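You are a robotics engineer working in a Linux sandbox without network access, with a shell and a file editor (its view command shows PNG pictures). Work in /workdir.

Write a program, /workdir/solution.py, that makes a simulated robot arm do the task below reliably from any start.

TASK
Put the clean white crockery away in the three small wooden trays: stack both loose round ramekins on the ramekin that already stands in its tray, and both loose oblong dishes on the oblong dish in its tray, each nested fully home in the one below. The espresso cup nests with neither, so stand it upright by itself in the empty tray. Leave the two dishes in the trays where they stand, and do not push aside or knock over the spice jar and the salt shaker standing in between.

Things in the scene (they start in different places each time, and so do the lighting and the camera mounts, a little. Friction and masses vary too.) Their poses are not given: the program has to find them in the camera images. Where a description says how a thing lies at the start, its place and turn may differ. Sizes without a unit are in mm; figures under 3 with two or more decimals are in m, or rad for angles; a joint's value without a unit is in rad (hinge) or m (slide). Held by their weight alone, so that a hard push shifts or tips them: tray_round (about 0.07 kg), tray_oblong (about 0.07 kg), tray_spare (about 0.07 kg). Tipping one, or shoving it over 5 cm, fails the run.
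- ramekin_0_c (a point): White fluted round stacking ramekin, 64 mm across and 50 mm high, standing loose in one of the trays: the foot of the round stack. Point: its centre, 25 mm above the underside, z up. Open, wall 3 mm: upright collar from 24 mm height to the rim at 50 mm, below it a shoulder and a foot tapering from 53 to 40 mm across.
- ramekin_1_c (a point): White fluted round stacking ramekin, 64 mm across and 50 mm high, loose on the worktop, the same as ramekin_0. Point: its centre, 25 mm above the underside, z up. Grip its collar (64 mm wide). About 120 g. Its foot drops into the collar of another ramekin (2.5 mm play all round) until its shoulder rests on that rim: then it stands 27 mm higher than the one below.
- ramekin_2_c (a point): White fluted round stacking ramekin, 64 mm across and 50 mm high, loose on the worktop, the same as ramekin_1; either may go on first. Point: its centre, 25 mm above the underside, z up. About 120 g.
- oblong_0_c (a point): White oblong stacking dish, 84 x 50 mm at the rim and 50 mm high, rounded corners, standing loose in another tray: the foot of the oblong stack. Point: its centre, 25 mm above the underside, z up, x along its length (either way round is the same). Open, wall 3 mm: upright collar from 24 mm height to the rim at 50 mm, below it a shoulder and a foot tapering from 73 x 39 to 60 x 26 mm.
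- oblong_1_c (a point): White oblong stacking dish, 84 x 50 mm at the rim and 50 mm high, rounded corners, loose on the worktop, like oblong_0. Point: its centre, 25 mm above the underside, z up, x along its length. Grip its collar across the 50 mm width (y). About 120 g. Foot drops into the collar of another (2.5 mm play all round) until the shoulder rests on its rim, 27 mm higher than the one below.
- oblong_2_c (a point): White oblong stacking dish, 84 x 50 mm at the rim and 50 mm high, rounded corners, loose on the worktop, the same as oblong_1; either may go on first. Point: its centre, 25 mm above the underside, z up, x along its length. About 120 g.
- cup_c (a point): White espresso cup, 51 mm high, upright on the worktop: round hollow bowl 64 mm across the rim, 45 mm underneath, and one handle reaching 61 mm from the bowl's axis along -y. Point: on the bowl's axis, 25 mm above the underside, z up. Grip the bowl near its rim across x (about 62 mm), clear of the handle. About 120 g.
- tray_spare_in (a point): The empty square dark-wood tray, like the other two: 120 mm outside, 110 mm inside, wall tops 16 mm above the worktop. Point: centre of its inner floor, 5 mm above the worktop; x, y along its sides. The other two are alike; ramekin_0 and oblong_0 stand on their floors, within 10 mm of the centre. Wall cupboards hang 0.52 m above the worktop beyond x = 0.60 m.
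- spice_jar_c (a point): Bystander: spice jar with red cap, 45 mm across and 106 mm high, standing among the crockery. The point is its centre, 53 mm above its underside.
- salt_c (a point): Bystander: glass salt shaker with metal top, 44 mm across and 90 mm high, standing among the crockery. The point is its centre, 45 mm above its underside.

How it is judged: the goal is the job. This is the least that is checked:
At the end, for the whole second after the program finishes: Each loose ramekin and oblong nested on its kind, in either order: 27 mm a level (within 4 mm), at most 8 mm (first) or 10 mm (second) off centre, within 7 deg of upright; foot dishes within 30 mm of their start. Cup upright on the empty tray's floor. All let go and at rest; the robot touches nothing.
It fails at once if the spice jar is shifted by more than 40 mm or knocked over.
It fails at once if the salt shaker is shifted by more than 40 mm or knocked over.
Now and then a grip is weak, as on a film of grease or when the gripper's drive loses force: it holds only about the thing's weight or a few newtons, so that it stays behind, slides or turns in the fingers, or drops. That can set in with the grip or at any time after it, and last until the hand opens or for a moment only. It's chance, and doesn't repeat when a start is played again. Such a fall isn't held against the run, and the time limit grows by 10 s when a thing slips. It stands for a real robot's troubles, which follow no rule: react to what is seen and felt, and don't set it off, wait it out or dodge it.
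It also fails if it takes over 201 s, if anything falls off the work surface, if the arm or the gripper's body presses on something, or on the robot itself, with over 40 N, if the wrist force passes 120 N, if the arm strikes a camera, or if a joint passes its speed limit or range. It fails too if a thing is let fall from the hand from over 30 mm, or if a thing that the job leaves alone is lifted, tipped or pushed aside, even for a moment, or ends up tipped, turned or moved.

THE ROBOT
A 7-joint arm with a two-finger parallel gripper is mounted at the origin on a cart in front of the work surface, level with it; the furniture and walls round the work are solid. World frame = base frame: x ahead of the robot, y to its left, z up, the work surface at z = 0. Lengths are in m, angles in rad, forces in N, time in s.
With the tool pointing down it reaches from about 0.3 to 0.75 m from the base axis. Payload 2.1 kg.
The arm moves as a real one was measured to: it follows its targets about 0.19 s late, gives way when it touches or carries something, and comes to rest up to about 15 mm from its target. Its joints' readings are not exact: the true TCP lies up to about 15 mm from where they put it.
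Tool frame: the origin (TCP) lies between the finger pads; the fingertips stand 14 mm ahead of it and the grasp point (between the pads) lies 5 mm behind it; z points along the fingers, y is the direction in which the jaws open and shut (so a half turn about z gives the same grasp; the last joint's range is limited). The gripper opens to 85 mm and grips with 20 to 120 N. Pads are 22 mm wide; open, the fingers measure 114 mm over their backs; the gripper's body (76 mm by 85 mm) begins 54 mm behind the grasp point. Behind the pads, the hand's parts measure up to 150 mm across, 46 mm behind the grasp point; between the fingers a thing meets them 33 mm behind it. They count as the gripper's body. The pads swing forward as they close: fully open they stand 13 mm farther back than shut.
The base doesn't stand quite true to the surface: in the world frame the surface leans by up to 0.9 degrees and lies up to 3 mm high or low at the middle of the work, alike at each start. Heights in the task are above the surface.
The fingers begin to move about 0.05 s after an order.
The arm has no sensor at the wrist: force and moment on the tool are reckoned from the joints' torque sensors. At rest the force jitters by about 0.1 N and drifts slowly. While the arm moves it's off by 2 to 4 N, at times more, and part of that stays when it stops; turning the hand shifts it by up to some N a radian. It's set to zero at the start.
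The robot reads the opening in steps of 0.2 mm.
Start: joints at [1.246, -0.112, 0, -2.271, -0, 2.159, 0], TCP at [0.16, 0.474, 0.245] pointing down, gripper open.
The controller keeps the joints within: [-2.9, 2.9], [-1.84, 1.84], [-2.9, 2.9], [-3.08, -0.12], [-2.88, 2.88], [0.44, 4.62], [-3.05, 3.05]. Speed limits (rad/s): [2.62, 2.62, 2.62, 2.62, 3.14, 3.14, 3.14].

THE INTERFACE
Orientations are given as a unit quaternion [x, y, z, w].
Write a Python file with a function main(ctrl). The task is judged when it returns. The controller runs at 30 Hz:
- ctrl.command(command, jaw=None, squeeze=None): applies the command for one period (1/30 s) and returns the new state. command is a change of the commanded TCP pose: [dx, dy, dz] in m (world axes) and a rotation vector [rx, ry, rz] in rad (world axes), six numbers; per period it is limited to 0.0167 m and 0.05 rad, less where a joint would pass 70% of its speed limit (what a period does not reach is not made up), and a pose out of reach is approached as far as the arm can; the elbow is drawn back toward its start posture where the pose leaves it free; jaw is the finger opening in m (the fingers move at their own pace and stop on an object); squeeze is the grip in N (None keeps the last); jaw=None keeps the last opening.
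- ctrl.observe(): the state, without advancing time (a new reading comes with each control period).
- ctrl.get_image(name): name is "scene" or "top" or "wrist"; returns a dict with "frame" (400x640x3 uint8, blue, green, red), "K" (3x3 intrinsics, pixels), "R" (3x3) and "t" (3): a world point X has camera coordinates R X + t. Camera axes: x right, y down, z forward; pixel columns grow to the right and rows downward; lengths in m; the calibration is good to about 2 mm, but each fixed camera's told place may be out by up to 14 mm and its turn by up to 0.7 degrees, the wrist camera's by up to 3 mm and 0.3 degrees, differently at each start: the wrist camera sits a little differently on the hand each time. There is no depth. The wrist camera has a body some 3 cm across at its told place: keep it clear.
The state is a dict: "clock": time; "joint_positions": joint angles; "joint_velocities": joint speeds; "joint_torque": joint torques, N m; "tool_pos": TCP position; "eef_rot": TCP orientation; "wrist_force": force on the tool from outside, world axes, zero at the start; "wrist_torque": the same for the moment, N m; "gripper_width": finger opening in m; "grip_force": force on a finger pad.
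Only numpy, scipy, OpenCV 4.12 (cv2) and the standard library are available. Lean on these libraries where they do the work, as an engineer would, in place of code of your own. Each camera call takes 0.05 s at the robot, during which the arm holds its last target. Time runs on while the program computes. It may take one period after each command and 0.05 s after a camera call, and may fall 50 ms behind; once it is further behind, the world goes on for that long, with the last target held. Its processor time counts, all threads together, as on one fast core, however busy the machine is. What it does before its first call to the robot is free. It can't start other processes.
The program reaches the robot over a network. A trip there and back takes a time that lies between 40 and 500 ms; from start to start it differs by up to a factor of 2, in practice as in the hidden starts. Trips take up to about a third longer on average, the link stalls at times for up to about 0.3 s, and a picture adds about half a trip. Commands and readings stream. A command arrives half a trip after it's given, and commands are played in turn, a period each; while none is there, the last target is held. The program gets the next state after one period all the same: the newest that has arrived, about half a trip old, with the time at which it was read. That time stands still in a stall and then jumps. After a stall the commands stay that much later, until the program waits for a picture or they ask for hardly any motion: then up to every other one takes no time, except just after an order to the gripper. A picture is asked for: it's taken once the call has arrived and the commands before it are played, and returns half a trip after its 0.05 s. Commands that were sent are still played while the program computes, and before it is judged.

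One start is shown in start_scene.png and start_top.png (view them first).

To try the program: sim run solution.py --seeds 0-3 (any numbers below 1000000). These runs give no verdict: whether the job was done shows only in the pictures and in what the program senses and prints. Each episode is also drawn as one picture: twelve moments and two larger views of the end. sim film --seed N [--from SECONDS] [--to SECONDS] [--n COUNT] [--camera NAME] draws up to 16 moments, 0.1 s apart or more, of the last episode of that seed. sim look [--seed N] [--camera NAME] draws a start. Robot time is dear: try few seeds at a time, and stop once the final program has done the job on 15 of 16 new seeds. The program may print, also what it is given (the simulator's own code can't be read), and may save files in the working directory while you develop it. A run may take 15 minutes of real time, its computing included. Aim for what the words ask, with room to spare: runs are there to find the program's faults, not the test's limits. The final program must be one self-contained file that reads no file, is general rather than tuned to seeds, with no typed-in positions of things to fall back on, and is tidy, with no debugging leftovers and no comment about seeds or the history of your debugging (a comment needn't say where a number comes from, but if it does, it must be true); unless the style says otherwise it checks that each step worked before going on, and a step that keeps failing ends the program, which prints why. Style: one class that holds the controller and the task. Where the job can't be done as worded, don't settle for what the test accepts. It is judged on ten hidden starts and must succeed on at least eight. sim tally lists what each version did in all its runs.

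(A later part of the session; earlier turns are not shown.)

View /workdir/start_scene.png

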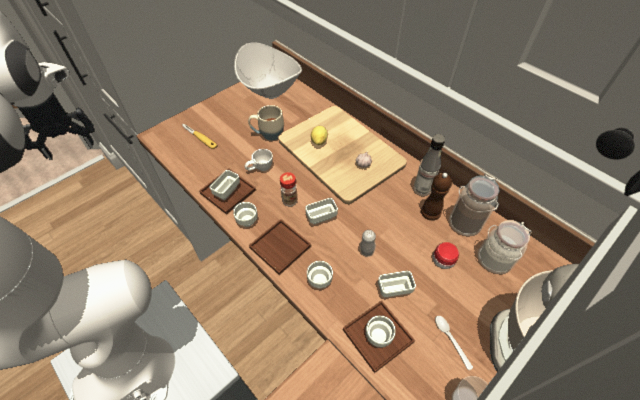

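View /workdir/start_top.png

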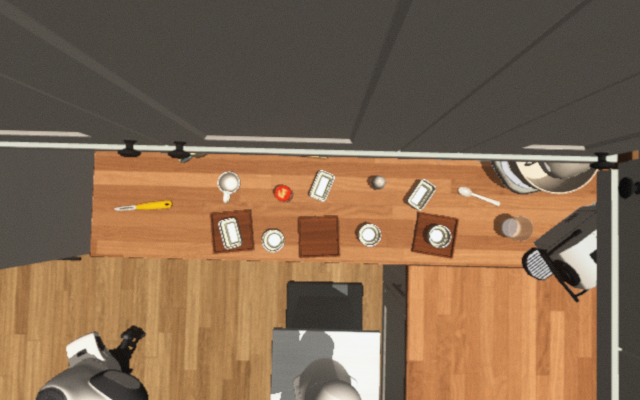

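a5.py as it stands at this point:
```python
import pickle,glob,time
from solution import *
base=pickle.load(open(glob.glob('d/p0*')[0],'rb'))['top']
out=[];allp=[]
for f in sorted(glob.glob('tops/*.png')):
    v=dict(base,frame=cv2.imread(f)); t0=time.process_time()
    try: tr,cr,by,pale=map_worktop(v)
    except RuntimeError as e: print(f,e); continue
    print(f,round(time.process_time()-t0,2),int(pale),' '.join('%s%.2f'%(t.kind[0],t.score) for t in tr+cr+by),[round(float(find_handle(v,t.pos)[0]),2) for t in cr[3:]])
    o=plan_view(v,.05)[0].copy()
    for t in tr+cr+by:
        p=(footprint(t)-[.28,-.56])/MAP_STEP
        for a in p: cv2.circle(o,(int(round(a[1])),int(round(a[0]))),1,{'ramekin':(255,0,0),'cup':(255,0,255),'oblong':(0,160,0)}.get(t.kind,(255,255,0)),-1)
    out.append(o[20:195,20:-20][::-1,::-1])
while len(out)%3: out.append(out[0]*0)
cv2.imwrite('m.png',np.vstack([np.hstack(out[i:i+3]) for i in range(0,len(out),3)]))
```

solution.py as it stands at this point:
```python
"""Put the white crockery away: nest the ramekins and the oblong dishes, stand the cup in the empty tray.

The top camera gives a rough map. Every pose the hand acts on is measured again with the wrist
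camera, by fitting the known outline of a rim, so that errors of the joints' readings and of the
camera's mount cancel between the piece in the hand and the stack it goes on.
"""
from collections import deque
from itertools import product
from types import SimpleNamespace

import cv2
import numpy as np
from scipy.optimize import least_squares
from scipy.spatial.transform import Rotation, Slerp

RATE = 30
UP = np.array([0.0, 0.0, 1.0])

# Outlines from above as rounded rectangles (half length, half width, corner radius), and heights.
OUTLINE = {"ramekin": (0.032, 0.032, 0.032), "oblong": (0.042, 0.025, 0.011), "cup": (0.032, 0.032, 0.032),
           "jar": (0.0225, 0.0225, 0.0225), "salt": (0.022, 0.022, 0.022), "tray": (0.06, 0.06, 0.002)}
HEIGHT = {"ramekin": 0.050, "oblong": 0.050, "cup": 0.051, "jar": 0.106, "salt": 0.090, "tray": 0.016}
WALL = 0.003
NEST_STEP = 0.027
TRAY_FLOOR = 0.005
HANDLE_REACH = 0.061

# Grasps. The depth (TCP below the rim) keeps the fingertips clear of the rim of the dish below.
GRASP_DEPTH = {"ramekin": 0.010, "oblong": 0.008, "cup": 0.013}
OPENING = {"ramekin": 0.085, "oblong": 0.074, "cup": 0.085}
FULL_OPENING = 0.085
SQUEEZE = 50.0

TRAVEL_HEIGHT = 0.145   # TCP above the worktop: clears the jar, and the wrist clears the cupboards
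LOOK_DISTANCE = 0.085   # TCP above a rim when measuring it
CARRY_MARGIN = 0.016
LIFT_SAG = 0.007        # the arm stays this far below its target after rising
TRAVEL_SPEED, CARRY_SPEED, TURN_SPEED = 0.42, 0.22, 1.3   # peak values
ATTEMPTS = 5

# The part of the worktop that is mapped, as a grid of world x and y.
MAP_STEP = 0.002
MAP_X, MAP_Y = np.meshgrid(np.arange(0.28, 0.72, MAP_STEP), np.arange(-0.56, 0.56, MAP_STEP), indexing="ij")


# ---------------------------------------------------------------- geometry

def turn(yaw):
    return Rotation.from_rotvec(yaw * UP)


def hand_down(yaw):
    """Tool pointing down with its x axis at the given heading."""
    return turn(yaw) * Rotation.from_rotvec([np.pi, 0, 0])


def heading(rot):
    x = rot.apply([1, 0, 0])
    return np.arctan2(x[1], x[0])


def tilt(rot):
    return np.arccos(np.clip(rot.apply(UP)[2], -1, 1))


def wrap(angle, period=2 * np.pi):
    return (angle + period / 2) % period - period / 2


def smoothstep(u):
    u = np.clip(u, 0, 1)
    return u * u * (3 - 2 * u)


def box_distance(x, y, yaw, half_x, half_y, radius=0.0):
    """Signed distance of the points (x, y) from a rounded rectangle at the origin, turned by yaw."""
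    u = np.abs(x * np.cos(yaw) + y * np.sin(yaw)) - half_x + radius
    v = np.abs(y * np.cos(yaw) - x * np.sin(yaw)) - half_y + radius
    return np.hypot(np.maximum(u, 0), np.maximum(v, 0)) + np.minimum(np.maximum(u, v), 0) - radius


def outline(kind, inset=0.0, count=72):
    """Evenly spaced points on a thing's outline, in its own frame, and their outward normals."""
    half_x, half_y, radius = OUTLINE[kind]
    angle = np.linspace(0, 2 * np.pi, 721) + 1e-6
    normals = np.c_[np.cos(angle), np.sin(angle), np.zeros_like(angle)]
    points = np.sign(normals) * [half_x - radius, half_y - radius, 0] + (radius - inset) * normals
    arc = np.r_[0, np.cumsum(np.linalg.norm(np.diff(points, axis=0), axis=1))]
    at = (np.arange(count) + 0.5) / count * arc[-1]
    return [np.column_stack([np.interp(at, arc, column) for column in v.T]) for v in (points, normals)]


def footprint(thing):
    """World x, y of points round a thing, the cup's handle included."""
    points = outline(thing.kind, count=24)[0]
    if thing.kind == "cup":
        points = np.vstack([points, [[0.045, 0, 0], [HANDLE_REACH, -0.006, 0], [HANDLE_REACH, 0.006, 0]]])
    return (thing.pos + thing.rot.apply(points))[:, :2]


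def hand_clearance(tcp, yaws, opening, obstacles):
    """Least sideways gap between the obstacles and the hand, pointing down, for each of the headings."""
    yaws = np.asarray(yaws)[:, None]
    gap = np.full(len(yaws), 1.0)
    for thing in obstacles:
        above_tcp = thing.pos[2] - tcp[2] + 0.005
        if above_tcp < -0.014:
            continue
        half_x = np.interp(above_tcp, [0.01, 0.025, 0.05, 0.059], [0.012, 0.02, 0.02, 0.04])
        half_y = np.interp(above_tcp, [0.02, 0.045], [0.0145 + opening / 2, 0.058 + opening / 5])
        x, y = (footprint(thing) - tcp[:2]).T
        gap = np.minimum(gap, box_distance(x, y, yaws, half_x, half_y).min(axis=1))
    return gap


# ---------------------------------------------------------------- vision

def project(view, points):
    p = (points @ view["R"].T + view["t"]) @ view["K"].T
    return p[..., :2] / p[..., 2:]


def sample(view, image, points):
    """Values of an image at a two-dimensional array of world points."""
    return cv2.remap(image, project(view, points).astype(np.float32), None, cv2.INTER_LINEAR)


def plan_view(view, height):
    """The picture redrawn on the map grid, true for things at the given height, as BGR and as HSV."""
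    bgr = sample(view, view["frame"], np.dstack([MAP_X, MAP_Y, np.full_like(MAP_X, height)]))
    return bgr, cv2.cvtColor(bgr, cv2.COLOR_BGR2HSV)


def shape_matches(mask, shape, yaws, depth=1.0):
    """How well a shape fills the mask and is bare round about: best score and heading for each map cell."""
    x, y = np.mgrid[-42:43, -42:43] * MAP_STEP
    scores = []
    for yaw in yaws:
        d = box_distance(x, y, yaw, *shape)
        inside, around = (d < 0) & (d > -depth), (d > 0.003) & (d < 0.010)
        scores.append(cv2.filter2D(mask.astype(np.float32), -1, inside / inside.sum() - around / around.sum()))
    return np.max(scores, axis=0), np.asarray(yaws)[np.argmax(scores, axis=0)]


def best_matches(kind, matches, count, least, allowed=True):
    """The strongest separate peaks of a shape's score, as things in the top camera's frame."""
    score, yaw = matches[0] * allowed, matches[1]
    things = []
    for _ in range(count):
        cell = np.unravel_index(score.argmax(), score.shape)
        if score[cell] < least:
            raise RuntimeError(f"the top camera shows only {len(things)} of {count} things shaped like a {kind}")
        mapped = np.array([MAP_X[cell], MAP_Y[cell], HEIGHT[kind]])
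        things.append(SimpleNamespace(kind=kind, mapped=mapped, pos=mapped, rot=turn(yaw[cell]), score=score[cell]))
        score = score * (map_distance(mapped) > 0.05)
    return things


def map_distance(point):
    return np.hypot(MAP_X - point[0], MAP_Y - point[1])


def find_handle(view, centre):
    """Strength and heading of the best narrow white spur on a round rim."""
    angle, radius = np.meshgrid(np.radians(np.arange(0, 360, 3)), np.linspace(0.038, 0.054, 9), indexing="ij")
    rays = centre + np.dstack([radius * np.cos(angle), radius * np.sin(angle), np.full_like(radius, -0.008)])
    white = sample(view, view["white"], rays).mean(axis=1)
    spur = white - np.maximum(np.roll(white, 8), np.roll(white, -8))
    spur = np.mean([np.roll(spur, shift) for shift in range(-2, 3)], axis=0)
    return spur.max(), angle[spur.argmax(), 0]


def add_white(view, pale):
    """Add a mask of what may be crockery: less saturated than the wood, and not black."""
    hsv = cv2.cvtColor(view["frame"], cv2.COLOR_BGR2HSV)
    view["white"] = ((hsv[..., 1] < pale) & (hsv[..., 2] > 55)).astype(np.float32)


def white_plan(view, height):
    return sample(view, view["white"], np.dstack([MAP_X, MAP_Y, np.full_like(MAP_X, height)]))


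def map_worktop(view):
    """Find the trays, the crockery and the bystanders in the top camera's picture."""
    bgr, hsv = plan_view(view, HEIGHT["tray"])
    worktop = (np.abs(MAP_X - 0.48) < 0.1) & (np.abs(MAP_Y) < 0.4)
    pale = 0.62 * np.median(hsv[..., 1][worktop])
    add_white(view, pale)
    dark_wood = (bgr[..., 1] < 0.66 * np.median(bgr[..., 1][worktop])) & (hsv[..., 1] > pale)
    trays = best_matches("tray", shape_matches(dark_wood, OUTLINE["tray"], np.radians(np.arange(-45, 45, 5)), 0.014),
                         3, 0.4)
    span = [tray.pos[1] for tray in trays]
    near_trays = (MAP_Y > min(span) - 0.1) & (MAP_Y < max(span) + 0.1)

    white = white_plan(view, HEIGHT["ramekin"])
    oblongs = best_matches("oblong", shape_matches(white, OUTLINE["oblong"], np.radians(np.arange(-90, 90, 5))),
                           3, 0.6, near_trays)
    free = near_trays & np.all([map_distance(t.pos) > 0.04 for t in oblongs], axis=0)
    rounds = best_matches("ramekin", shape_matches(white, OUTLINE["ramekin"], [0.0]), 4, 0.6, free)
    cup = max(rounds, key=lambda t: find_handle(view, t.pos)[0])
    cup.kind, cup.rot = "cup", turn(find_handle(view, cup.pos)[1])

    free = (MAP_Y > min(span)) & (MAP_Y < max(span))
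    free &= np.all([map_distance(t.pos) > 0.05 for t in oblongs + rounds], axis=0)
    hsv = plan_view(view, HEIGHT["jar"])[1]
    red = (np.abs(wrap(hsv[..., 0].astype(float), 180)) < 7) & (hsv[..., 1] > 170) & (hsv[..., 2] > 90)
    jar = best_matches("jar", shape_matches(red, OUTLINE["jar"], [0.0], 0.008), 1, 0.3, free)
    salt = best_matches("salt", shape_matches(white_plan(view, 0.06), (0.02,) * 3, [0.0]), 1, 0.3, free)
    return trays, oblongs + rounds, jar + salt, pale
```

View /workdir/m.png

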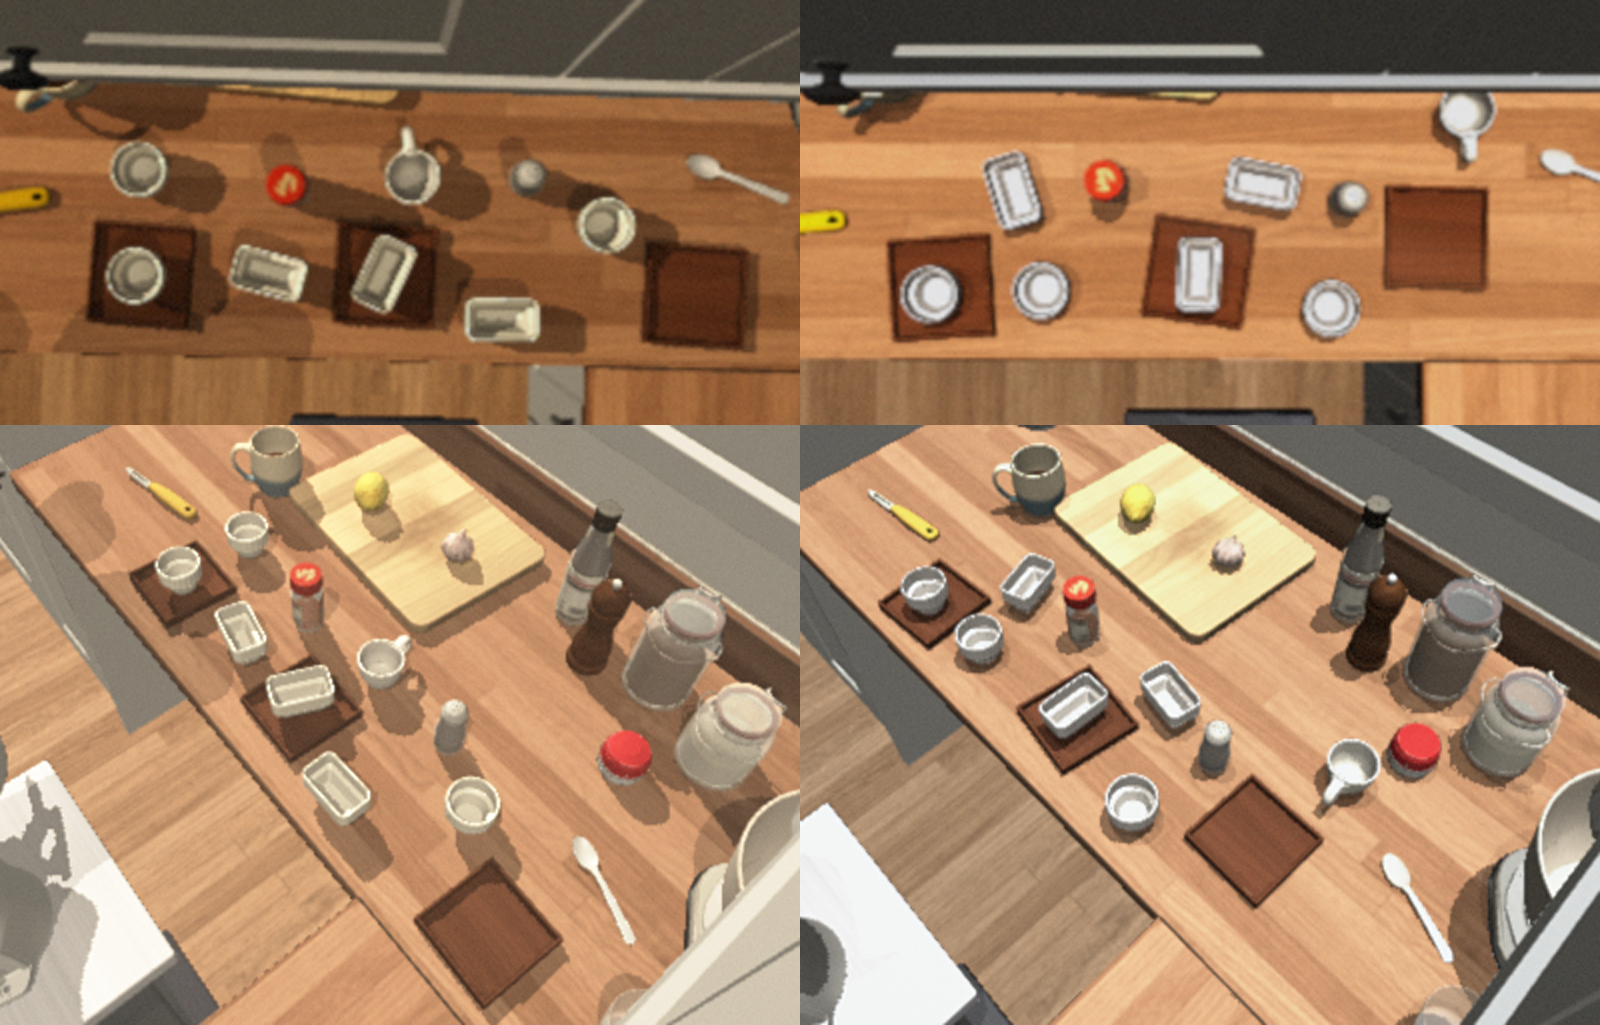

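```bash
cd /workdir; python3 - <<'E'
s=open('solution.py').read()
head=s[:s.index('# ---------------------------------------------------------------- vision')]
body='''# ---------------------------------------------------------------- vision

def project(view, points):
    p = (points @ view["R"].T + view["t"]) @ view["K"].T
    return p[..., :2] / p[..., 2:]


def sample(view, layer, points):
    """Values of one of a view's images at a two-dimensional array of world points."""
    return cv2.remap(view[layer], project(view, points).astype(np.float32), None, cv2.INTER_LINEAR)


def plan(view, layer, height):
    """One of a view's images redrawn on the map grid, true for things at the given height."""
    return sample(view, layer, np.dstack([MAP_X, MAP_Y, np.full_like(MAP_X, height)]))


def map_distance(point):
    return np.hypot(MAP_X - point[0], MAP_Y - point[1])


def add_layers(view, pale):
    """Add the images that the detectors work on. Anything less saturated than `pale` isn't wood."""
    hue, saturation, value = cv2.split(cv2.cvtColor(view["frame"], cv2.COLOR_BGR2HSV))
    hue = wrap(hue.astype(np.float32), 180)
    grey = saturation < pale
    blue = cv2.GaussianBlur(view["frame"][..., 0].astype(np.float32), (0, 0), 0.6)
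    # A rim faces up, so even in shadow it is a thin line brighter than what lies on either side.
    lines = cv2.morphologyEx(np.log(blue + 10), cv2.MORPH_TOPHAT, cv2.getStructuringElement(cv2.MORPH_ELLIPSE, (11, 11)))
    white = grey & (value > 45)
    layers = {"blue": blue, "grey": grey, "white": white,
              "red": (np.abs(hue) < 7) & (saturation > 170) & (value > 90),
              "not_wood": (grey | (hue < 3) | (hue > 22)) & (value > 45),
              "ridge": cv2.GaussianBlur(np.clip(lines / 0.15, 0, 1) * white, (0, 0), 1.0)}
    view.update({name: layer.astype(np.float32) for name, layer in layers.items()})
    return view


def shape_matches(mask, seen, shape, yaws, depth=1.0):
    """How well a shape fills the mask and is bare round about: best score and heading for each map cell."""
    half = int((np.hypot(*shape[:2]) + 0.01) / MAP_STEP)
    x, y = np.mgrid[-half:half + 1, -half:half + 1] * MAP_STEP
    seen = seen.astype(np.float32)
    layers = np.dstack([mask * seen, seen])
    scores = []
    for yaw in yaws:
        d = box_distance(x, y, yaw, *shape)
        inside, around = (cv2.filter2D(layers, -1, part / part.sum())
                          for part in ((d < 0) & (d > -depth), (d > 0.003) & (d < 0.010)))
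        scores.append(inside[..., 0] / np.maximum(inside[..., 1], 0.5) - around[..., 0] / np.maximum(around[..., 1], 0.1)
                      - 0.1 * (1 - inside[..., 1]))
    return np.max(scores, axis=0), np.asarray(yaws)[np.argmax(scores, axis=0)]


def best_matches(kind, matches, count, least, allowed=True):
    """The strongest separate peaks of a shape's score, as things in the top camera's frame."""
    score, yaw = matches[0] * allowed, matches[1]
    things = []
    for _ in range(count):
        cell = np.unravel_index(score.argmax(), score.shape)
        if score[cell] < least:
            raise RuntimeError(f"the top camera shows only {len(things)} of {count} things shaped like a {kind}")
        mapped = np.array([MAP_X[cell], MAP_Y[cell], HEIGHT[kind]])
        things.append(SimpleNamespace(kind=kind, mapped=mapped, pos=mapped, rot=turn(yaw[cell]), measured=False))
        score = score * (map_distance(mapped) > 0.05)
    return things


def find_handle(view, centre, rot=Rotation.identity()):
    """Strength and direction (in the rim's frame) of the best narrow white spur on a round rim."""
    angle, radius = np.meshgrid(np.radians(np.arange(0, 360, 3)), np.linspace(0.038, 0.054, 9), indexing="ij")
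    rays = np.dstack([radius * np.cos(angle), radius * np.sin(angle), np.full_like(radius, -0.008)])
    white = sample(view, "white", centre + rays @ rot.as_matrix().T).mean(axis=1)
    spur = white - np.maximum(np.roll(white, 8), np.roll(white, -8))
    spur = np.mean([np.roll(spur, shift) for shift in range(-2, 3)], axis=0)
    return spur.max(), angle[spur.argmax(), 0]


def uncovered(view):
    """The map cells that the wall cupboards, a long grey band, don't hide from the top camera."""
    grey = (plan(view, "grey", HEIGHT["ramekin"]) > 0.5) & (MAP_X > 0.56)
    band = cv2.morphologyEx(grey.astype(np.uint8), cv2.MORPH_OPEN, np.ones((1, 101), np.uint8))
    return np.cumsum(np.roll(band, -1, axis=0) * (MAP_X > 0.56), axis=0) == 0


def map_worktop(view):
    """Find the trays, the crockery and the bystanders in the top camera's picture."""
    worktop = (np.abs(MAP_X - 0.48) < 0.1) & (np.abs(MAP_Y) < 0.4)
    colour = plan(view, "frame", HEIGHT["tray"])
    pale = 0.62 * np.median(cv2.cvtColor(colour, cv2.COLOR_BGR2HSV)[..., 1][worktop])
    seen = uncovered(add_layers(view, pale))

    dark_wood = (colour[..., 1] < 0.66 * np.median(colour[..., 1][worktop])) * (1 - plan(view, "grey", HEIGHT["tray"]))
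    trays = best_matches("tray", shape_matches(dark_wood, seen, OUTLINE["tray"], np.radians(np.arange(-45, 45, 5)), 0.014),
                         3, 0.35)
    low, high = np.percentile([tray.pos[1] for tray in trays], [0, 100])

    white = plan(view, "white", HEIGHT["ramekin"])
    free = (MAP_Y > low - 0.1) & (MAP_Y < high + 0.1)
    oblongs = best_matches("oblong", shape_matches(white, seen, OUTLINE["oblong"], np.radians(np.arange(-90, 90, 6))),
                           3, 0.55, free)
    free &= np.all([map_distance(t.pos) > 0.04 for t in oblongs], axis=0)
    rounds = best_matches("ramekin", shape_matches(white, seen, OUTLINE["ramekin"], [0.0]), 4, 0.55, free)
    cup = max(rounds, key=lambda t: find_handle(view, t.pos)[0])
    strength, direction = find_handle(view, cup.pos)
    if strength < 0.4:      # no handle shows, so it is the one that reaches under the cupboards
        cup, direction = max(rounds, key=lambda t: t.pos[0]), 0.0
    cup.kind, cup.rot = "cup", turn(direction)

    free = (MAP_Y > low) & (MAP_Y < high) & np.all([map_distance(t.pos) > 0.05 for t in oblongs + rounds], axis=0)
    jar = best_matches("jar", shape_matches(plan(view, "red", HEIGHT["jar"]), seen, OUTLINE["jar"], [0.0], 0.008),
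                       1, 0.3, free)
    salt = best_matches("salt", shape_matches(plan(view, "white", 0.06), seen, (0.02,) * 3, [0.0]), 1, 0.3, free)
    return trays, oblongs + rounds, jar + salt, pale


def search_rim(view, kind, centre, rotations, reach, depths):
    """Best pose of a rim on a grid: within `reach` of centre in the rim's plane, at `depths` along its axis."""
    step, half = 0.00125, 38
    kernels = np.zeros((2, 2 * half + 1, 2 * half + 1), np.float32)
    for kernel, inset in zip(kernels, (WALL / 2, -WALL)):
        cells = np.rint(outline(kind, inset)[0] / step).astype(int) + half
        np.add.at(kernel, (cells[:, 0], cells[:, 1]), 1 / len(cells))
    size = half + int(reach / step)
    grid = np.dstack([*np.mgrid[-size:size + 1, -size:size + 1] * step, np.zeros((2 * size + 1,) * 2)])
    best = (-np.inf, centre, rotations[0])
    for rot in rotations:
        plane = centre + grid @ rot.as_matrix().T
        for depth in depths:
            points = plane + depth * rot.apply(UP)
            pixels = project(view, points).astype(np.float32)
            on_rim, outside = (cv2.matchTemplate(cv2.remap(view[layer], pixels, None, cv2.INTER_LINEAR), kernel, cv2.TM_CCORR)
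                               for layer, kernel in zip(("ridge", "white"), kernels))
            # White all round the outside marks the shoulder inside a dish, not its rim.
            _, score, _, (column, row) = cv2.minMaxLoc(on_rim - 0.3 * outside)
            if score > best[0]:
                best = (score, points[row + half, column + half], rot)
    return best[1:]


def refine_rim(view, kind, centre, rot, axes):
    """Fit a rim to the bright line near it, turning it about the given world axes only.

    Returns its centre, its rotation and the share of the outline that the picture bears out.
    """
    points, normals = outline(kind, WALL / 2)
    axes = np.reshape(axes, (-1, 3))

    def pose(x):
        return centre + x[:3] / 1000, Rotation.from_rotvec(x[3:] @ axes / 30) * rot

    def to_pixels(x, local):
        c, r = pose(x)
        return project(view, c + local @ r.as_matrix().T)

    x = np.zeros(3 + len(axes))
    step, flank = 0.00025, 12
    for window in (12, 8, 6):
        offsets = np.arange(-window - flank, window + flank + 1) * step
        across = to_pixels(x, points[:, None] + normals[:, None] * offsets[:, None]).astype(np.float32)
        profile = cv2.blur(cv2.remap(view["blue"], across, None, cv2.INTER_LINEAR), (5, 1))
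        middle = profile[:, flank:-flank]
        ridge = (middle - np.maximum(profile[:, :-2 * flank], profile[:, 2 * flank:])) / (middle + 10)
        peak, strength = ridge.argmax(axis=1), ridge.max(axis=1)
        weight = np.maximum(ridge - 0.7 * strength[:, None], 1e-9) * (np.abs(np.arange(2 * window + 1) - peak[:, None]) <= 6)
        hits = to_pixels(x, points + normals * (weight @ offsets[flank:-flank] / weight.sum(axis=1))[:, None])
        white = cv2.remap(view["white"], hits[None].astype(np.float32), None, cv2.INTER_LINEAR)[0]
        good = (strength > 0.04) & (white > 0.5) & (peak > 0) & (peak < 2 * window)
        if good.sum() < 15:
            return centre, rot, 0.0
        along = to_pixels(x, points + np.cross(UP, normals) * step) - to_pixels(x, points)
        outward = along[:, ::-1] * [1, -1] / np.linalg.norm(along, axis=1)[:, None]
        fit = least_squares(lambda v: ((to_pixels(v, points) - hits) * outward).sum(axis=1)[good], x,
                            loss="cauchy", f_scale=0.5, max_nfev=8)
        x = fit.x
    return *pose(x), np.sum(np.abs(fit.fun) < 1.0) / len(points)


def find_rim(view, kind, centre, rot, reach, depths, spin=0.0, leans=((0.0, 0.0, 0.0),)):
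    """Measure a rim that is roughly known; None if it isn't there.

    `spin` is how far an oblong may be turned, `leans` are rotation vectors by which it may be tilted.
    The result stands upright unless the picture shows a clear tilt.
    """
    spins = np.linspace(-spin, spin, 2 * round(spin / 0.12) + 1) if kind == "oblong" else [0.0]
    rotations = [Rotation.from_rotvec(lean) * rot * turn(angle) for lean, angle in product(leans, spins)]
    centre, rot = search_rim(view, kind, centre, rotations, reach, depths)
    count = 3 if kind == "oblong" else 2
    centre, rot, support = refine_rim(view, kind, centre, rot, rot.as_matrix().T[:count])
    if tilt(rot) < LEVEL:
        centre, rot, upright_support = refine_rim(view, kind, centre, turn(heading(rot)), [UP] if kind == "oblong" else [])
        support = max(support, upright_support)
    return SimpleNamespace(pos=centre, rot=rot, support=support) if support > 0.42 else None


def clutter_under_fingers(view, centre, yaws):
    """For each heading, the share of the places where the open fingers would land that isn't bare wood."""
    x, y = np.meshgrid(np.linspace(-0.016, 0.016, 9), np.r_[np.linspace(0.041, 0.063, 8), -np.linspace(0.041, 0.063, 8)])
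    places = np.c_[x.ravel(), y.ravel(), np.zeros(x.size)]
    return sample(view, "not_wood", np.array([centre + turn(yaw).apply(places) for yaw in yaws])).mean(axis=1)


# ---------------------------------------------------------------- the task

class CrockeryTask:
    """Holds the controller and does the job. A thing's `pos` is the centre of its rim or top."""

    def __init__(self, ctrl):
        self.ctrl = ctrl
        self.state = ctrl.observe()
        self.recent = deque([self.state], maxlen=RATE)
        self.target_pos, self.target_rot = self.tool_pose()
        self.trip = 0.0             # time to the robot and back
        self.held_width = None      # finger opening while something is held
        self.ties = []              # (place on the top camera's map, same place as the wrist camera sees it)
        self.loose, self.bystanders, self.stacks = [], [], {}
        self.spare_tray = self.cup = self.pale = self.camera_in_tool = None

    # ---- motion

    def tool_pose(self):
        return np.array(self.state["tool_pos"]), Rotation.from_quat(self.state["eef_rot"])

    def step(self, pos=None, rot=None, **grip):
        """One control period toward a target pose."""
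        command = np.zeros(6)
        if pos is not None:
            command = np.r_[pos - self.target_pos, (rot * self.target_rot.inv()).as_rotvec()]
            self.target_pos, self.target_rot = pos, rot
        self.state = self.ctrl.command(command, **grip)
        self.recent.append(self.state)

    def wait(self, seconds, **grip):
        for _ in range(int(np.ceil(seconds * RATE))):
            self.step(**grip)

    def dropped(self):
        return self.held_width is not None and self.state["gripper_width"] < self.held_width - 0.005

    def follow(self, path, rot, speed, turning=None):
        """Move smoothly along a path, turning to `rot` on the way; stops short if what is held drops."""
        path = np.vstack([self.target_pos, path])
        lengths = np.linalg.norm(np.diff(path, axis=0), axis=1)
        done = np.linspace(0, 1, len(path)) if turning is None else np.r_[0, turning]
        # Turn by heading, not the short way round, which may run into the last joint's limit.
        start_yaw, end_yaw = self.hand_yaw(self.target_rot, path[0]), self.hand_yaw(rot, path[-1])
        lean = Slerp([0, 1], Rotation.concatenate([self.target_rot * hand_down(start_yaw).inv(), rot * hand_down(end_yaw).inv()]))
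        angle = abs(end_yaw - start_yaw) + (lean(1) * lean(0).inv()).magnitude()
        times = np.r_[0, np.cumsum(np.maximum(lengths / speed, np.diff(done) * angle / TURN_SPEED) + 1e-6)]
        ramp = min(0.45, max(times[-1], 0.15))
        count = int(np.ceil((times[-1] + ramp) * RATE))
        tick = (np.arange(count) + 0.5) / RATE
        pace = np.cumsum(smoothstep(np.minimum(tick, count / RATE - tick) / ramp))
        for t in pace / pace[-1] * times[-1]:
            share = np.clip(np.interp(t, times, done), 0, 1)
            self.step(np.array([np.interp(t, times, axis) for axis in path.T]),
                      lean(share) * hand_down(start_yaw + share * (end_yaw - start_yaw)))
            if self.dropped():
                return

    @staticmethod
    def hand_yaw(rot, pos):
        """The hand's heading, on the turn that lies within the last joint's range."""
        radial = np.arctan2(pos[1], pos[0])
        return radial + wrap(heading(rot) - radial)

    def move(self, pos, rot=None, speed=0.15):
        self.follow([pos], self.target_rot if rot is None else rot, speed)

    def rise_to(self, height, speed=0.2):
        if height > self.target_pos[2]:
            self.move(np.r_[self.target_pos[:2], height], speed=speed)

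    def travel(self, pos, rot):
        """Take the empty hand over everything to a pose."""
        ends = [self.target_pos, pos]
        if np.linalg.norm((pos - self.target_pos)[:2]) > 0.03 or (rot * self.target_rot.inv()).magnitude() > 0.2:
            self.rise_to(self.safe_height(self.target_pos))
            ends = [self.target_pos, np.r_[pos[:2], max(pos[2], self.safe_height(pos))]]
        path = np.linspace(*ends, 31)[1:]
        if np.linalg.norm(ends[1] - ends[0]) > 0.05:
            path[:, 2] = np.minimum(path[:, 2], [self.headroom(p) for p in path])
        self.follow(path, rot, TRAVEL_SPEED)
        if path[-1, 2] > pos[2] + 0.015:
            self.move(pos)

    def settle(self):
        """Wait until the commands have been played and the readings show the arm at rest."""
        self.wait(self.trip + 0.2)
        for _ in range(RATE):
            earlier = [s for s in self.recent if s["clock"] < self.state["clock"] - 0.1]
            if earlier and np.linalg.norm(np.subtract(earlier[-1]["tool_pos"], self.state["tool_pos"])) < 0.0004:
                return
            self.step()

    def correction(self, pos, rot):
        """Let the arm stop; return the shift and turn of its target that will bring it to a pose.

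        Friction holds the arm a few millimetres off, by much the same all through a straight descent.
        """
        self.settle()
        at, at_rot = self.tool_pose()
        return pos - at, turn(wrap(heading(rot) - heading(at_rot)))

    def descend(self, pos, rot, stops, speed):
        """Go to a pose along the tool's axis, stopping at some distances short of it to correct the aim."""
        back = -rot.apply(UP)
        offset, twist = np.zeros(3), Rotation.identity()
        for distance in stops:
            self.move(pos + distance * back + offset, twist * rot, speed if distance < stops[0] else 0.15)
            shift, extra_twist = self.correction(pos + distance * back, rot)
            if self.dropped() or np.linalg.norm(shift) > 0.015 or shift[2] < -0.006:
                return False
            offset, twist = offset + shift, extra_twist * twist
        self.move(pos + offset, twist * rot, speed)
        return not self.dropped()

    def open_hand(self, width=FULL_OPENING):
        self.held_width = None
        self.wait(0.3, jaw=width)
        for _ in range(2 * RATE):
            if self.state["gripper_width"] > width - 0.003:
                return
            self.step()
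        raise RuntimeError("the gripper doesn't open")

    # ---- what is where

    def look(self, pause=0.35):
        """A wrist picture with the arm at rest, and the tool's pose as it was taken."""
        self.wait(pause)
        view = add_layers(self.ctrl.get_image("wrist"), self.pale)
        camera, (offset, rot) = Rotation.from_matrix(view["R"]).inv(), self.camera_in_tool
        view["tool_rot"] = camera * rot.inv()
        view["tool_pos"] = -camera.apply(view["t"]) - view["tool_rot"].apply(offset)
        self.step()
        return view

    def survey(self):
        """With the arm still at its start: time the link, place the wrist camera and map the worktop."""
        start = self.state["clock"]
        wrist, top = self.ctrl.get_image("wrist"), self.ctrl.get_image("top")
        self.step()
        self.trip = float(np.clip((self.state["clock"] - start - 0.1) / 2.5, 0.04, 0.6))
        pos, rot = self.tool_pose()
        camera = Rotation.from_matrix(wrist["R"]).inv()
        self.camera_in_tool = rot.inv().apply(-camera.apply(wrist["t"]) - pos), rot.inv() * camera

        trays, crockery, self.bystanders, self.pale = map_worktop(top)
        for tray in trays:
            inside = [t for t in crockery if np.linalg.norm((t.pos - tray.pos)[:2]) < 0.04]
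            if not inside:
                self.spare_tray = tray
            for dish in inside:
                dish.mapped = dish.pos = dish.mapped + TRAY_FLOOR * UP
                dish.level = 0
                self.stacks[dish.kind] = dish
        self.loose = [t for t in crockery if t is not self.stacks.get(t.kind)]
        if set(self.stacks) != {"ramekin", "oblong"} or self.spare_tray is None:
            raise RuntimeError("the trays don't hold one ramekin, one oblong dish and nothing")

    def from_map(self, point):
        """A point of the top camera's map in the arm's own frame: a shift that varies gently with place."""
        if not self.ties:
            return point
        mapped, seen = np.array(self.ties).transpose(1, 0, 2)
        terms = np.vstack([np.c_[np.ones(len(mapped)), (mapped - point)[:, :2]], [[0, 0.15, 0], [0, 0, 0.15]]])
        return point + np.linalg.lstsq(terms, np.vstack([seen - mapped, np.zeros((2, 3))]), rcond=None)[0][0]

    def worktop_height(self, point):
        return self.from_map(np.r_[point[:2], 0.0])[2]

    def safe_height(self, point):
        return self.worktop_height(point) + TRAVEL_HEIGHT + (0.0 if self.ties else 0.025)

    def headroom(self, point):
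        """Highest TCP at which the wrist passes under the wall cupboards."""
        return self.worktop_height(point) + TRAVEL_HEIGHT + 0.005 + max(0.0, 0.52 - point[0])

    def things(self):
        return [*self.loose, *self.stacks.values(), *self.bystanders, *([self.cup] if self.cup else [])]

    def others(self, *these):
        return [t for t in self.things() if all(t is not this for this in these)]

    def record(self, thing, rim):
        """Take over a measured pose; the first one of each thing also improves the map of the rest."""
        if thing.mapped is not None:
            self.ties.append((thing.mapped, rim.pos))
        thing.pos, thing.rot, thing.mapped, thing.measured = rim.pos, rim.rot, None, True
        for other in [*self.things(), self.spare_tray]:
            if other.mapped is not None:
                other.pos = self.from_map(other.mapped)

    def look_at(self, thing, yaw):
        pos = thing.pos + (LOOK_DISTANCE + (0.0 if self.ties else 0.03)) * UP
        pos[2] = min(max(pos[2], self.safe_height(pos)), self.headroom(pos))
        self.travel(pos, hand_down(yaw))
        return self.look()

    def locate(self, thing, yaw):
        """Measure a thing from above with the hand at a heading; returns the picture, or None."""
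        for _ in range(3):
            reach = 0.03 if self.ties else 0.055
            view = self.look_at(thing, yaw)
            upright = turn(heading(thing.rot))
            rim = (find_rim(view, thing.kind, thing.pos, thing.rot, reach, np.arange(-0.018, 0.019, 0.006), 0.12)
                   or find_rim(view, thing.kind, thing.pos, upright, reach, np.arange(-0.016, 0.025, 0.008), 1.5)
                   or find_rim(view, thing.kind, thing.pos, upright, reach, np.arange(-0.016, 0.033, 0.008), 0.24, LEANS))
            if rim is None:
                return None
            if thing.kind == "cup":
                strength, direction = find_handle(view, rim.pos, rim.rot)
                rim.rot = rim.rot * turn(direction if strength > 0.3 else 0.0)
            self.record(thing, rim)
            if np.linalg.norm((rim.pos - view["tool_pos"])[:2]) < 0.025:
                break
        return view

    def stack_yaw(self, stack):
        """The heading at which a stack is both measured and built on, so that the camera's errors cancel."""
        return wrap(heading(stack.rot), np.pi) if stack.kind == "oblong" else 0.0

    def measure_stack(self, stack):
        if not self.locate(stack, self.stack_yaw(stack)) or tilt(stack.rot) > LEVEL:
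            raise RuntimeError(f"the {stack.kind} stack isn't standing upright where it should")

    # ---- planning

    def grasp_options(self, thing, obstacles):
        """The headings at which a thing can be gripped, and the room that the hand has at each."""
        if thing.kind == "ramekin":
            yaws = np.radians(np.arange(-100, 101, 5))
        else:
            slack = np.radians(np.arange(-20, 21, 5)) if thing.kind == "cup" else np.zeros(1)
            yaws = np.concatenate([wrap(heading(thing.rot), np.pi) + half_turn + slack for half_turn in (-np.pi, 0, np.pi)])
            yaws = yaws[np.abs(yaws) < 1.95]
        return yaws, hand_clearance(thing.pos - GRASP_DEPTH[thing.kind] * UP, yaws, OPENING[thing.kind], obstacles)

    def grasp_yaw(self, thing, view=None):
        yaws, room = self.grasp_options(thing, self.others(thing))
        cost = 100 * np.maximum(0.025 - room, 0) + 0.2 * np.abs(yaws)
        if thing.kind == "cup":
            cost += 1.5 * np.abs(wrap(yaws - heading(thing.rot), np.pi))
        # On a tilted thing, both fingers should come down at the same height.
        cost += 5 * np.abs(thing.rot.apply(UP)[:2] @ [-np.sin(yaws), np.cos(yaws)])
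        if view is not None:
            cost += 10 * clutter_under_fingers(view, thing.pos, yaws) + 0.2 * np.abs(yaws - heading(view["tool_rot"]))
        return yaws[cost.argmin()]

    def destination(self, kind):
        return self.spare_tray if kind == "cup" else self.stacks[kind]

    def choose_next(self):
        """First what a growing stack would hem in; the middle stack last, as it is carried over; else the nearest."""
        grown = [SimpleNamespace(kind=s.kind, rot=s.rot, pos=s.pos + (2 - s.level) * NEST_STEP * UP)
                 for s in self.stacks.values()]
        middle = sorted(OPENING, key=lambda kind: self.destination(kind).pos[1])[1]

        def cost(thing):
            room = self.grasp_options(thing, grown)[1].max()
            return (100 * min(room, 0.015) + 0.5 * (thing.kind == middle != "cup")
                    + np.linalg.norm((thing.pos - self.target_pos)[:2]))
        return min(self.loose, key=cost)

    def plan_carry(self, thing, start, end, start_yaw, end_yaw, hang):
        """A short, low path for the TCP that keeps away from the bystanders and the worktop's edge.

        `hang` is how far the thing reaches below the TCP. Returns the path and how much of the turn is done along it.
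        """
        u = np.linspace(0, 1, 41)[:, None]
        ahead = (end - start)[:2]
        side = np.array([-ahead[1], ahead[0]]) / max(np.linalg.norm(ahead), 1e-6)
        bends = np.array([(along, across) for along in (0.0, 0.33) for across in np.linspace(-0.18, 0.18, 9)])
        first = start[:2] + bends[:, :1] * ahead + bends[:, 1:] * side
        second = end[:2] - bends[:, :1] * ahead + bends[:, 1:] * side
        curves = ((1 - u) ** 3 * start[:2] + 3 * u * (1 - u) ** 2 * first[:, None, None]
                  + 3 * u * u * (1 - u) * second[None, :, None] + u ** 3 * end[:2]).reshape(-1, len(u), 2)
        arc = np.cumsum(np.linalg.norm(np.diff(curves, axis=1, prepend=curves[:, :1]), axis=2), axis=1)
        turning = smoothstep((arc / np.maximum(arc[:, -1:], 1e-6) - 0.15) / 0.8)
        yaws = start_yaw + turning * (end_yaw - start_yaw)

        half_x = HANDLE_REACH if thing.kind == "cup" else OUTLINE[thing.kind][0]
        half_y = OUTLINE[thing.kind][1] + 0.018
        floor = np.linspace(self.worktop_height(start), self.worktop_height(end), len(u))
        need = np.broadcast_to(floor + HEIGHT["cup"], arc.shape)
        cost = arc[:, -1].copy()
        for other in self.others(thing):
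            x, y = np.moveaxis(other.pos[:2] - curves, -1, 0)
            gap = box_distance(x, y, yaws, half_x, half_y, 0.02) - np.hypot(*OUTLINE[other.kind][:2]) + 0.41 * OUTLINE[other.kind][2]
            need = np.where(gap < 0.012, np.maximum(need, other.pos[2]), need)
            if other.kind in ("jar", "salt"):
                cost += 30 * np.maximum(0.05 - gap, 0).mean(axis=1) + 10 * np.maximum(0.025 - gap, 0).max(axis=1)
        # Be up to height well before each obstacle.
        apart = np.abs(arc[:, :, None] - arc[:, None, :])
        heights = (need[:, None, :] - np.maximum(apart - 0.025, 0)).max(axis=2) + CARRY_MARGIN + LIFT_SAG + hang
        front = min(self.destination(kind).pos[0] for kind in OPENING) + 0.03
        headroom = floor + TRAVEL_HEIGHT + 0.005 + np.maximum(0.52 - curves[..., 0], 0)
        cost += 4 * heights.max(axis=1) + 100 * np.maximum(heights - headroom, 0).max(axis=1)
        cost += 10 * (np.maximum(front - curves[..., 0], 0) + np.maximum(curves[..., 0] - 0.58, 0)).mean(axis=1)
        best = cost.argmin()
        return np.c_[curves[best], heights[best]], turning[best]

    # ---- handling

    def in_hand(self, thing, expected):
        """Measure the held thing's pose in the tool's frame, near an expected one; None if it is gone."""
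        view = self.look(0.25)
        if self.dropped():
            return None
        tcp, tool = view["tool_pos"], view["tool_rot"]
        centre, rot = tcp + tool.apply(expected.pos), tool * expected.rot
        swings = np.outer(np.arange(-0.75, 0.76, 0.15), tool.apply([0, 1, 0]))
        rim = (find_rim(view, thing.kind, centre, rot, 0.008, np.arange(-0.012, 0.007, 0.003))
               or find_rim(view, thing.kind, centre, rot, 0.02, np.arange(-0.024, 0.007, 0.004), 0.0, swings))
        return rim and SimpleNamespace(pos=tool.inv().apply(rim.pos - tcp), rot=tool.inv() * rim.rot)

    def pick(self, thing):
        """Grip a thing and lift it a little. Returns its pose in the hand, or None with the hand open."""
        self.step(jaw=OPENING[thing.kind])
        view = self.locate(thing, self.grasp_yaw(thing))
        if view is None:
            self.report(f"the {thing.kind} isn't where it was")
            thing.measured = None
            return None
        axis = thing.rot.apply(UP)
        rot = Rotation.align_vectors([axis], [UP])[0] * hand_down(self.grasp_yaw(thing, view))
        pos = thing.pos - GRASP_DEPTH[thing.kind] * axis
        self.travel(pos + (self.target_pos[2] - pos[2]) * axis, rot)
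        if not self.descend(pos, rot, [0.034], 0.07) or np.linalg.norm(self.correction(pos, rot)[0]) > 0.008:
            self.report(f"the hand is blocked on its way to the {thing.kind}")
            return self.back_off()
        tcp, tool = self.tool_pose()
        expected = SimpleNamespace(pos=tool.inv().apply(thing.pos - tcp), rot=tool.inv() * thing.rot)

        width = 2 * OUTLINE[thing.kind][1]
        self.wait(self.trip + 0.35, jaw=width - 0.014, squeeze=SQUEEZE)
        for _ in range(RATE):
            if self.state["grip_force"] > SQUEEZE / 2:
                break
            self.step()
        if abs(self.state["gripper_width"] - width) > 0.007:
            self.report(f"the fingers missed the {thing.kind}")
            return self.back_off()
        self.held_width = self.state["gripper_width"]

        down = self.target_pos
        self.move(down + 0.028 * UP, speed=0.1)
        hold = self.in_hand(thing, expected)
        if hold and self.is_firm(hold, expected):
            return hold
        self.report(f"the {thing.kind} slips as it is lifted")
        if not self.dropped():
            self.move(down + max(hold.pos[2] - expected.pos[2] if hold else 0.015, 0) * UP, speed=0.06)
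            self.settle()
        return self.back_off()

    def is_firm(self, hold, expected):
        swing = np.arccos(np.clip(hold.rot.apply(UP) @ expected.rot.apply(UP), -1, 1))
        return hold.pos[2] - expected.pos[2] < 0.006 and swing < 0.2 and self.state["grip_force"] > SQUEEZE / 3

    def back_off(self):
        """Let go and rise clear."""
        if self.dropped():
            self.held_width = None
            self.rise_to(self.safe_height(self.target_pos))
        self.open_hand()
        back = -self.target_rot.apply(UP)
        self.move(self.target_pos + 0.035 * back * (self.target_pos[2] < self.safe_height(self.target_pos)))
        self.rise_to(self.safe_height(self.target_pos))

    def resting_pose(self, thing, hold):
        """Where the rim of the held thing is to end up, and the hand's heading there."""
        if thing.kind != "cup":
            stack = self.stacks[thing.kind]
            return stack.pos + NEST_STEP * UP, self.stack_yaw(stack)
        # The cup stands a little off centre, so that its handle is inside the tray too.
        centre = self.spare_tray.pos + (TRAY_FLOOR + HEIGHT["cup"] - HEIGHT["tray"]) * UP
        yaws = np.radians(np.arange(-90, 91, 5))
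        room = hand_clearance(centre - GRASP_DEPTH["cup"] * UP, yaws, FULL_OPENING, self.others(thing))
        yaw = yaws[np.argmin(100 * np.maximum(0.035 - room, 0) + 0.2 * np.abs(yaws - heading(self.target_rot)))]
        return centre - (hand_down(yaw) * hold.rot).apply([0.01, 0, 0]) * [1, 1, 0], yaw

    @staticmethod
    def hand_pose_for(thing, hold, rest, yaw):
        """The tool pose that stands the held thing upright with its rim at `rest`."""
        rot = hand_down(yaw)
        if tilt(rot * hold.rot) > LEVEL:
            rot = Rotation.align_vectors([UP], [(rot * hold.rot).apply(UP)])[0] * rot
        if thing.kind == "oblong":
            rot = turn(wrap(yaw - heading(rot * hold.rot), np.pi)) * rot
        return rest - rot.apply(hold.pos), rot

    def carry(self, thing, hold, rest, yaw):
        """Take the held thing to above its resting place. Returns its pose in the hand there, or None."""
        end, rot = self.hand_pose_for(thing, hold, rest, yaw)
        path, turning = self.plan_carry(thing, self.target_pos, end, heading(self.target_rot), yaw,
                                        HEIGHT[thing.kind] + hold.pos[2])
        self.rise_to(path[0, 2])
        if not self.dropped():
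            self.follow(path, rot, CARRY_SPEED, turning)
        return self.in_hand(thing, hold)

    def set_down(self, thing, hold, rest, yaw):
        """Lower the held thing until it bears on what is below. True if that is at the right height."""
        pos, rot = self.hand_pose_for(thing, hold, rest, yaw)
        stops = [0.022] if thing.kind == "cup" else [0.031, 0.013]
        if not self.descend(pos, rot, stops, 0.04, UP):
            return False
        for press in (0.006, 0.005, 0.005):
            self.move(self.target_pos - press * UP, speed=0.04)
            self.settle()
            at = self.tool_pose()[0]
            if at[2] - self.target_pos[2] > 0.003 or self.dropped():
                break
        self.move(np.r_[self.target_pos[:2], at[2] - 0.001])
        self.report(f"  seat {1000*(at-pos)}")
        return at[2] - pos[2] < 0.007 and not self.dropped()

    def check_placed(self, thing, rest, yaw):
        """Look whether the thing that was let go stands as it should; if so, it becomes part of its stack."""
        thing.pos, thing.rot, thing.mapped = rest, turn(yaw) if thing.kind == "oblong" else turn(heading(thing.rot)), None
        if not self.locate(thing, yaw):
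            thing.measured = None
            return False
        error = thing.pos - rest
        self.report(f"  placed {1000*error} {np.degrees(tilt(thing.rot))}")
        if thing.kind == "cup":
            good = abs(error[2]) < 0.008 and np.linalg.norm(error[:2]) < 0.018
        else:
            good = abs(error[2]) < 0.004 and np.linalg.norm(error[:2]) < 0.008
        if not good or tilt(thing.rot) > LEVEL:
            return False
        self.loose = [t for t in self.loose if t is not thing]
        if thing.kind == "cup":
            self.cup = thing
        else:
            thing.level = self.stacks[thing.kind].level + 1
            self.stacks[thing.kind] = thing
        return True

    def put_away(self, thing):
        for _ in range(ATTEMPTS):
            if thing.measured is None:
                raise RuntimeError("lost")
            hold = self.pick(thing)
            if hold is None:
                continue
            rest, yaw = self.resting_pose(thing, hold)
            hold = self.carry(thing, hold, rest, yaw)
            if hold is None:
                self.report(f"the {thing.kind} dropped on the way")
                self.back_off()
                thing.measured = None
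                continue
            self.set_down(thing, hold, rest, yaw)
            self.back_off()
            if self.check_placed(thing, rest, yaw):
                self.report(f"{thing.kind} put away")
                return
            self.report(f"the {thing.kind} isn't home")
        raise RuntimeError(f"a {thing.kind} could not be put away in {ATTEMPTS} tries")

    def report(self, message):
        print(f"{self.state['clock']:6.1f} s  {message}")

    def run(self):
        self.survey()
        for stack in sorted(self.stacks.values(), key=lambda s: np.linalg.norm(s.pos - self.target_pos)):
            self.measure_stack(stack)
        while self.loose:
            self.put_away(self.choose_next())
        self.report("all crockery is put away")


def main(ctrl):
    task = CrockeryTask(ctrl)
    try:
        task.run()
    except RuntimeError as reason:
        task.report(f"stopped: {reason}")
'''
body=body.replace('''    def descend(self, pos, rot, stops, speed):
        """Go to a pose along the tool's axis, stopping at some distances short of it to correct the aim."""
        back = -rot.apply(UP)
''','''    def descend(self, pos, rot, stops, speed, back):
        """Come to a pose from the direction `back`, stopping at some distances short of it to correct the aim."""
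''').replace("[0.034], 0.07)","[0.034], 0.07, axis)")
head=head.replace("ATTEMPTS = 5\n","""ATTEMPTS = 5

LEVEL = np.radians(8)   # a rim that seems to tilt less than this is taken to be level
LEANS = [angle * np.array([np.cos(way), np.sin(way), 0]) for angle in (0.25, 0.5) for way in np.arange(8) * np.pi / 4]
""")
open('solution.py','w').write(head+body)
E
cat > wrap.py <<'E'

# ---- dev wrapper
import pickle as _pk, time as _tm, traceback as _tb
np.set_printoptions(precision=1,suppress=True)
class _Rec:
    def __init__(s,c): s.c=c; s.log=[]; s.ims=[]; s.task=None
    def observe(s): return s.c.observe()
    def command(s,d,**k):
        st=s.c.command(d,**k); s.log.append((s.task.target_pos.copy(),s.task.target_rot.as_quat(),st)); return st
    def get_image(s,n):
        im=s.c.get_image(n); s.ims.append((n,dict(im),s.c.observe())); return im
_fr=find_rim
_calls=[]
def find_rim(view,kind,*a,**k):
    t=_tm.process_time(); r=_fr(view,kind,*a,**k)
    _calls.append((len(_R.ims)-1,kind,a,None if r is None else (r.pos,r.rot.as_quat(),r.support),_tm.process_time()-t)); return r
def main(ctrl):
    global _R
    _R=_Rec(ctrl); task=CrockeryTask(_R); _R.task=task
    if 'HOOK' in globals(): HOOK(task)
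    try: task.run()
    except RuntimeError as e: task.report(f'stopped: {e}')
    except Exception: print(_tb.format_exc())
    finally:
        fn='/workdir/d/r%d.pkl'%(_tm.time()*1000%1e9)
        _pk.dump((_R.log,_R.ims,_calls,task.pale),open(fn,'wb')); print(fn,'trip',task.trip,'supports',[round(float(c[3][2]),2) if c[3] else None for c in _calls],'cpu',round(sum(c[4] for c in _calls),1))
E
cat > dev.sh <<'E'
cat solution.py wrap.py $2 > dev.py; sim run dev.py --seeds $1
E
sed -i "s/' '.join('%s%.2f'%(t.kind\[0\],t.score) for t in tr+cr+by),//; s/plan_view(v,.05)\[0\]/plan(v,'frame',.05)/" a5.py; python3 a5.py | awk '{printf "%s %s; ",$1,$2}'; python3 -c "
import cv2; cv2.imwrite('m.png',cv2.imread('m.png')[1050:1400])"; bash dev.sh 2
```

View /workdir/m.png

```text
tops/01.png 2.24; tops/02.png 2.19; tops/03.png 2.17; tops/04.png 2.15; tops/05.png 2.21; tops/06.png 2.12; tops/10.png 2.17; tops/11.png 2.21; tops/12.png 2.2; tops/13.png 2.17; tops/14.png 2.19; tops/15.png 2.17; tops/16.png 2.16; tops/17.png 2.18; tops/18.png 2.15; tops/19.png 2.13; tops/20.png 2.12; tops/21.png 2.17; tops/22.png 2.13; tops/23.png 2.14; tops/24.png 2.17; tops/25.png 2.14; tops/26.png 2.15; tops/27.png 2.11; tops/28.png 2.15; tops/29.png 2.11; tops/30.png 2.15; tops/31.png 2.14; tops/32.png 2.21; tops/33.png 2.17; seed 2: ran (84.93 s, 1.26 s of it while the program computed)
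  peaks (forces smoothed over 0.04 s; joint_speed as a share of its limit): {'wrist_N': 11.62, 'joint_speed': 0.62}
  printed:
      18.0 s    seat [-0.7 -0.5  2.5]
      20.2 s    placed [ 0.2 -0.6  1.7] 0.0
      20.2 s  ramekin put away
      32.6 s    seat [1.4 0.3 1.1]
      34.8 s    placed [-1.1 -0.7  0.4] 0.0
      34.8 s  ramekin put away
      48.8 s    seat [-1.9  3.5 -3.1]
      51.2 s    placed [-0.5  0.6 -2.2] 0.0
      51.2 s  cup put away
      64.9 s    seat [ 1.1 -0.4 -0.2]
      67.1 s    placed [ 2.  -1.1  1.8] 0.0
      67.1 s  oblong put away
      81.1 s    seat [ 2.3  0.6 -0.1]
      83.5 s    placed [ 0.1 -0.5  0.6] 0.0
      83.5 s  oblong put away
      83.5 s  all crockery is put away
    /workdir/d/r220320983.pkl trip 0.17668 supports [0.85, 0.97, 0.9, 0.88, 0.81, 0.81, 0.81, 0.86, 0.88, 0.81, 0.96, 0.61, 0.86, 0.78, 0.99, 0.99, 0.88, 0.92, 0.92, 0.92, 0.86, 0.94] cpu 1.3
seed 2 drawn, picture: /workdir/pics/film_4_2.png
1 run
```

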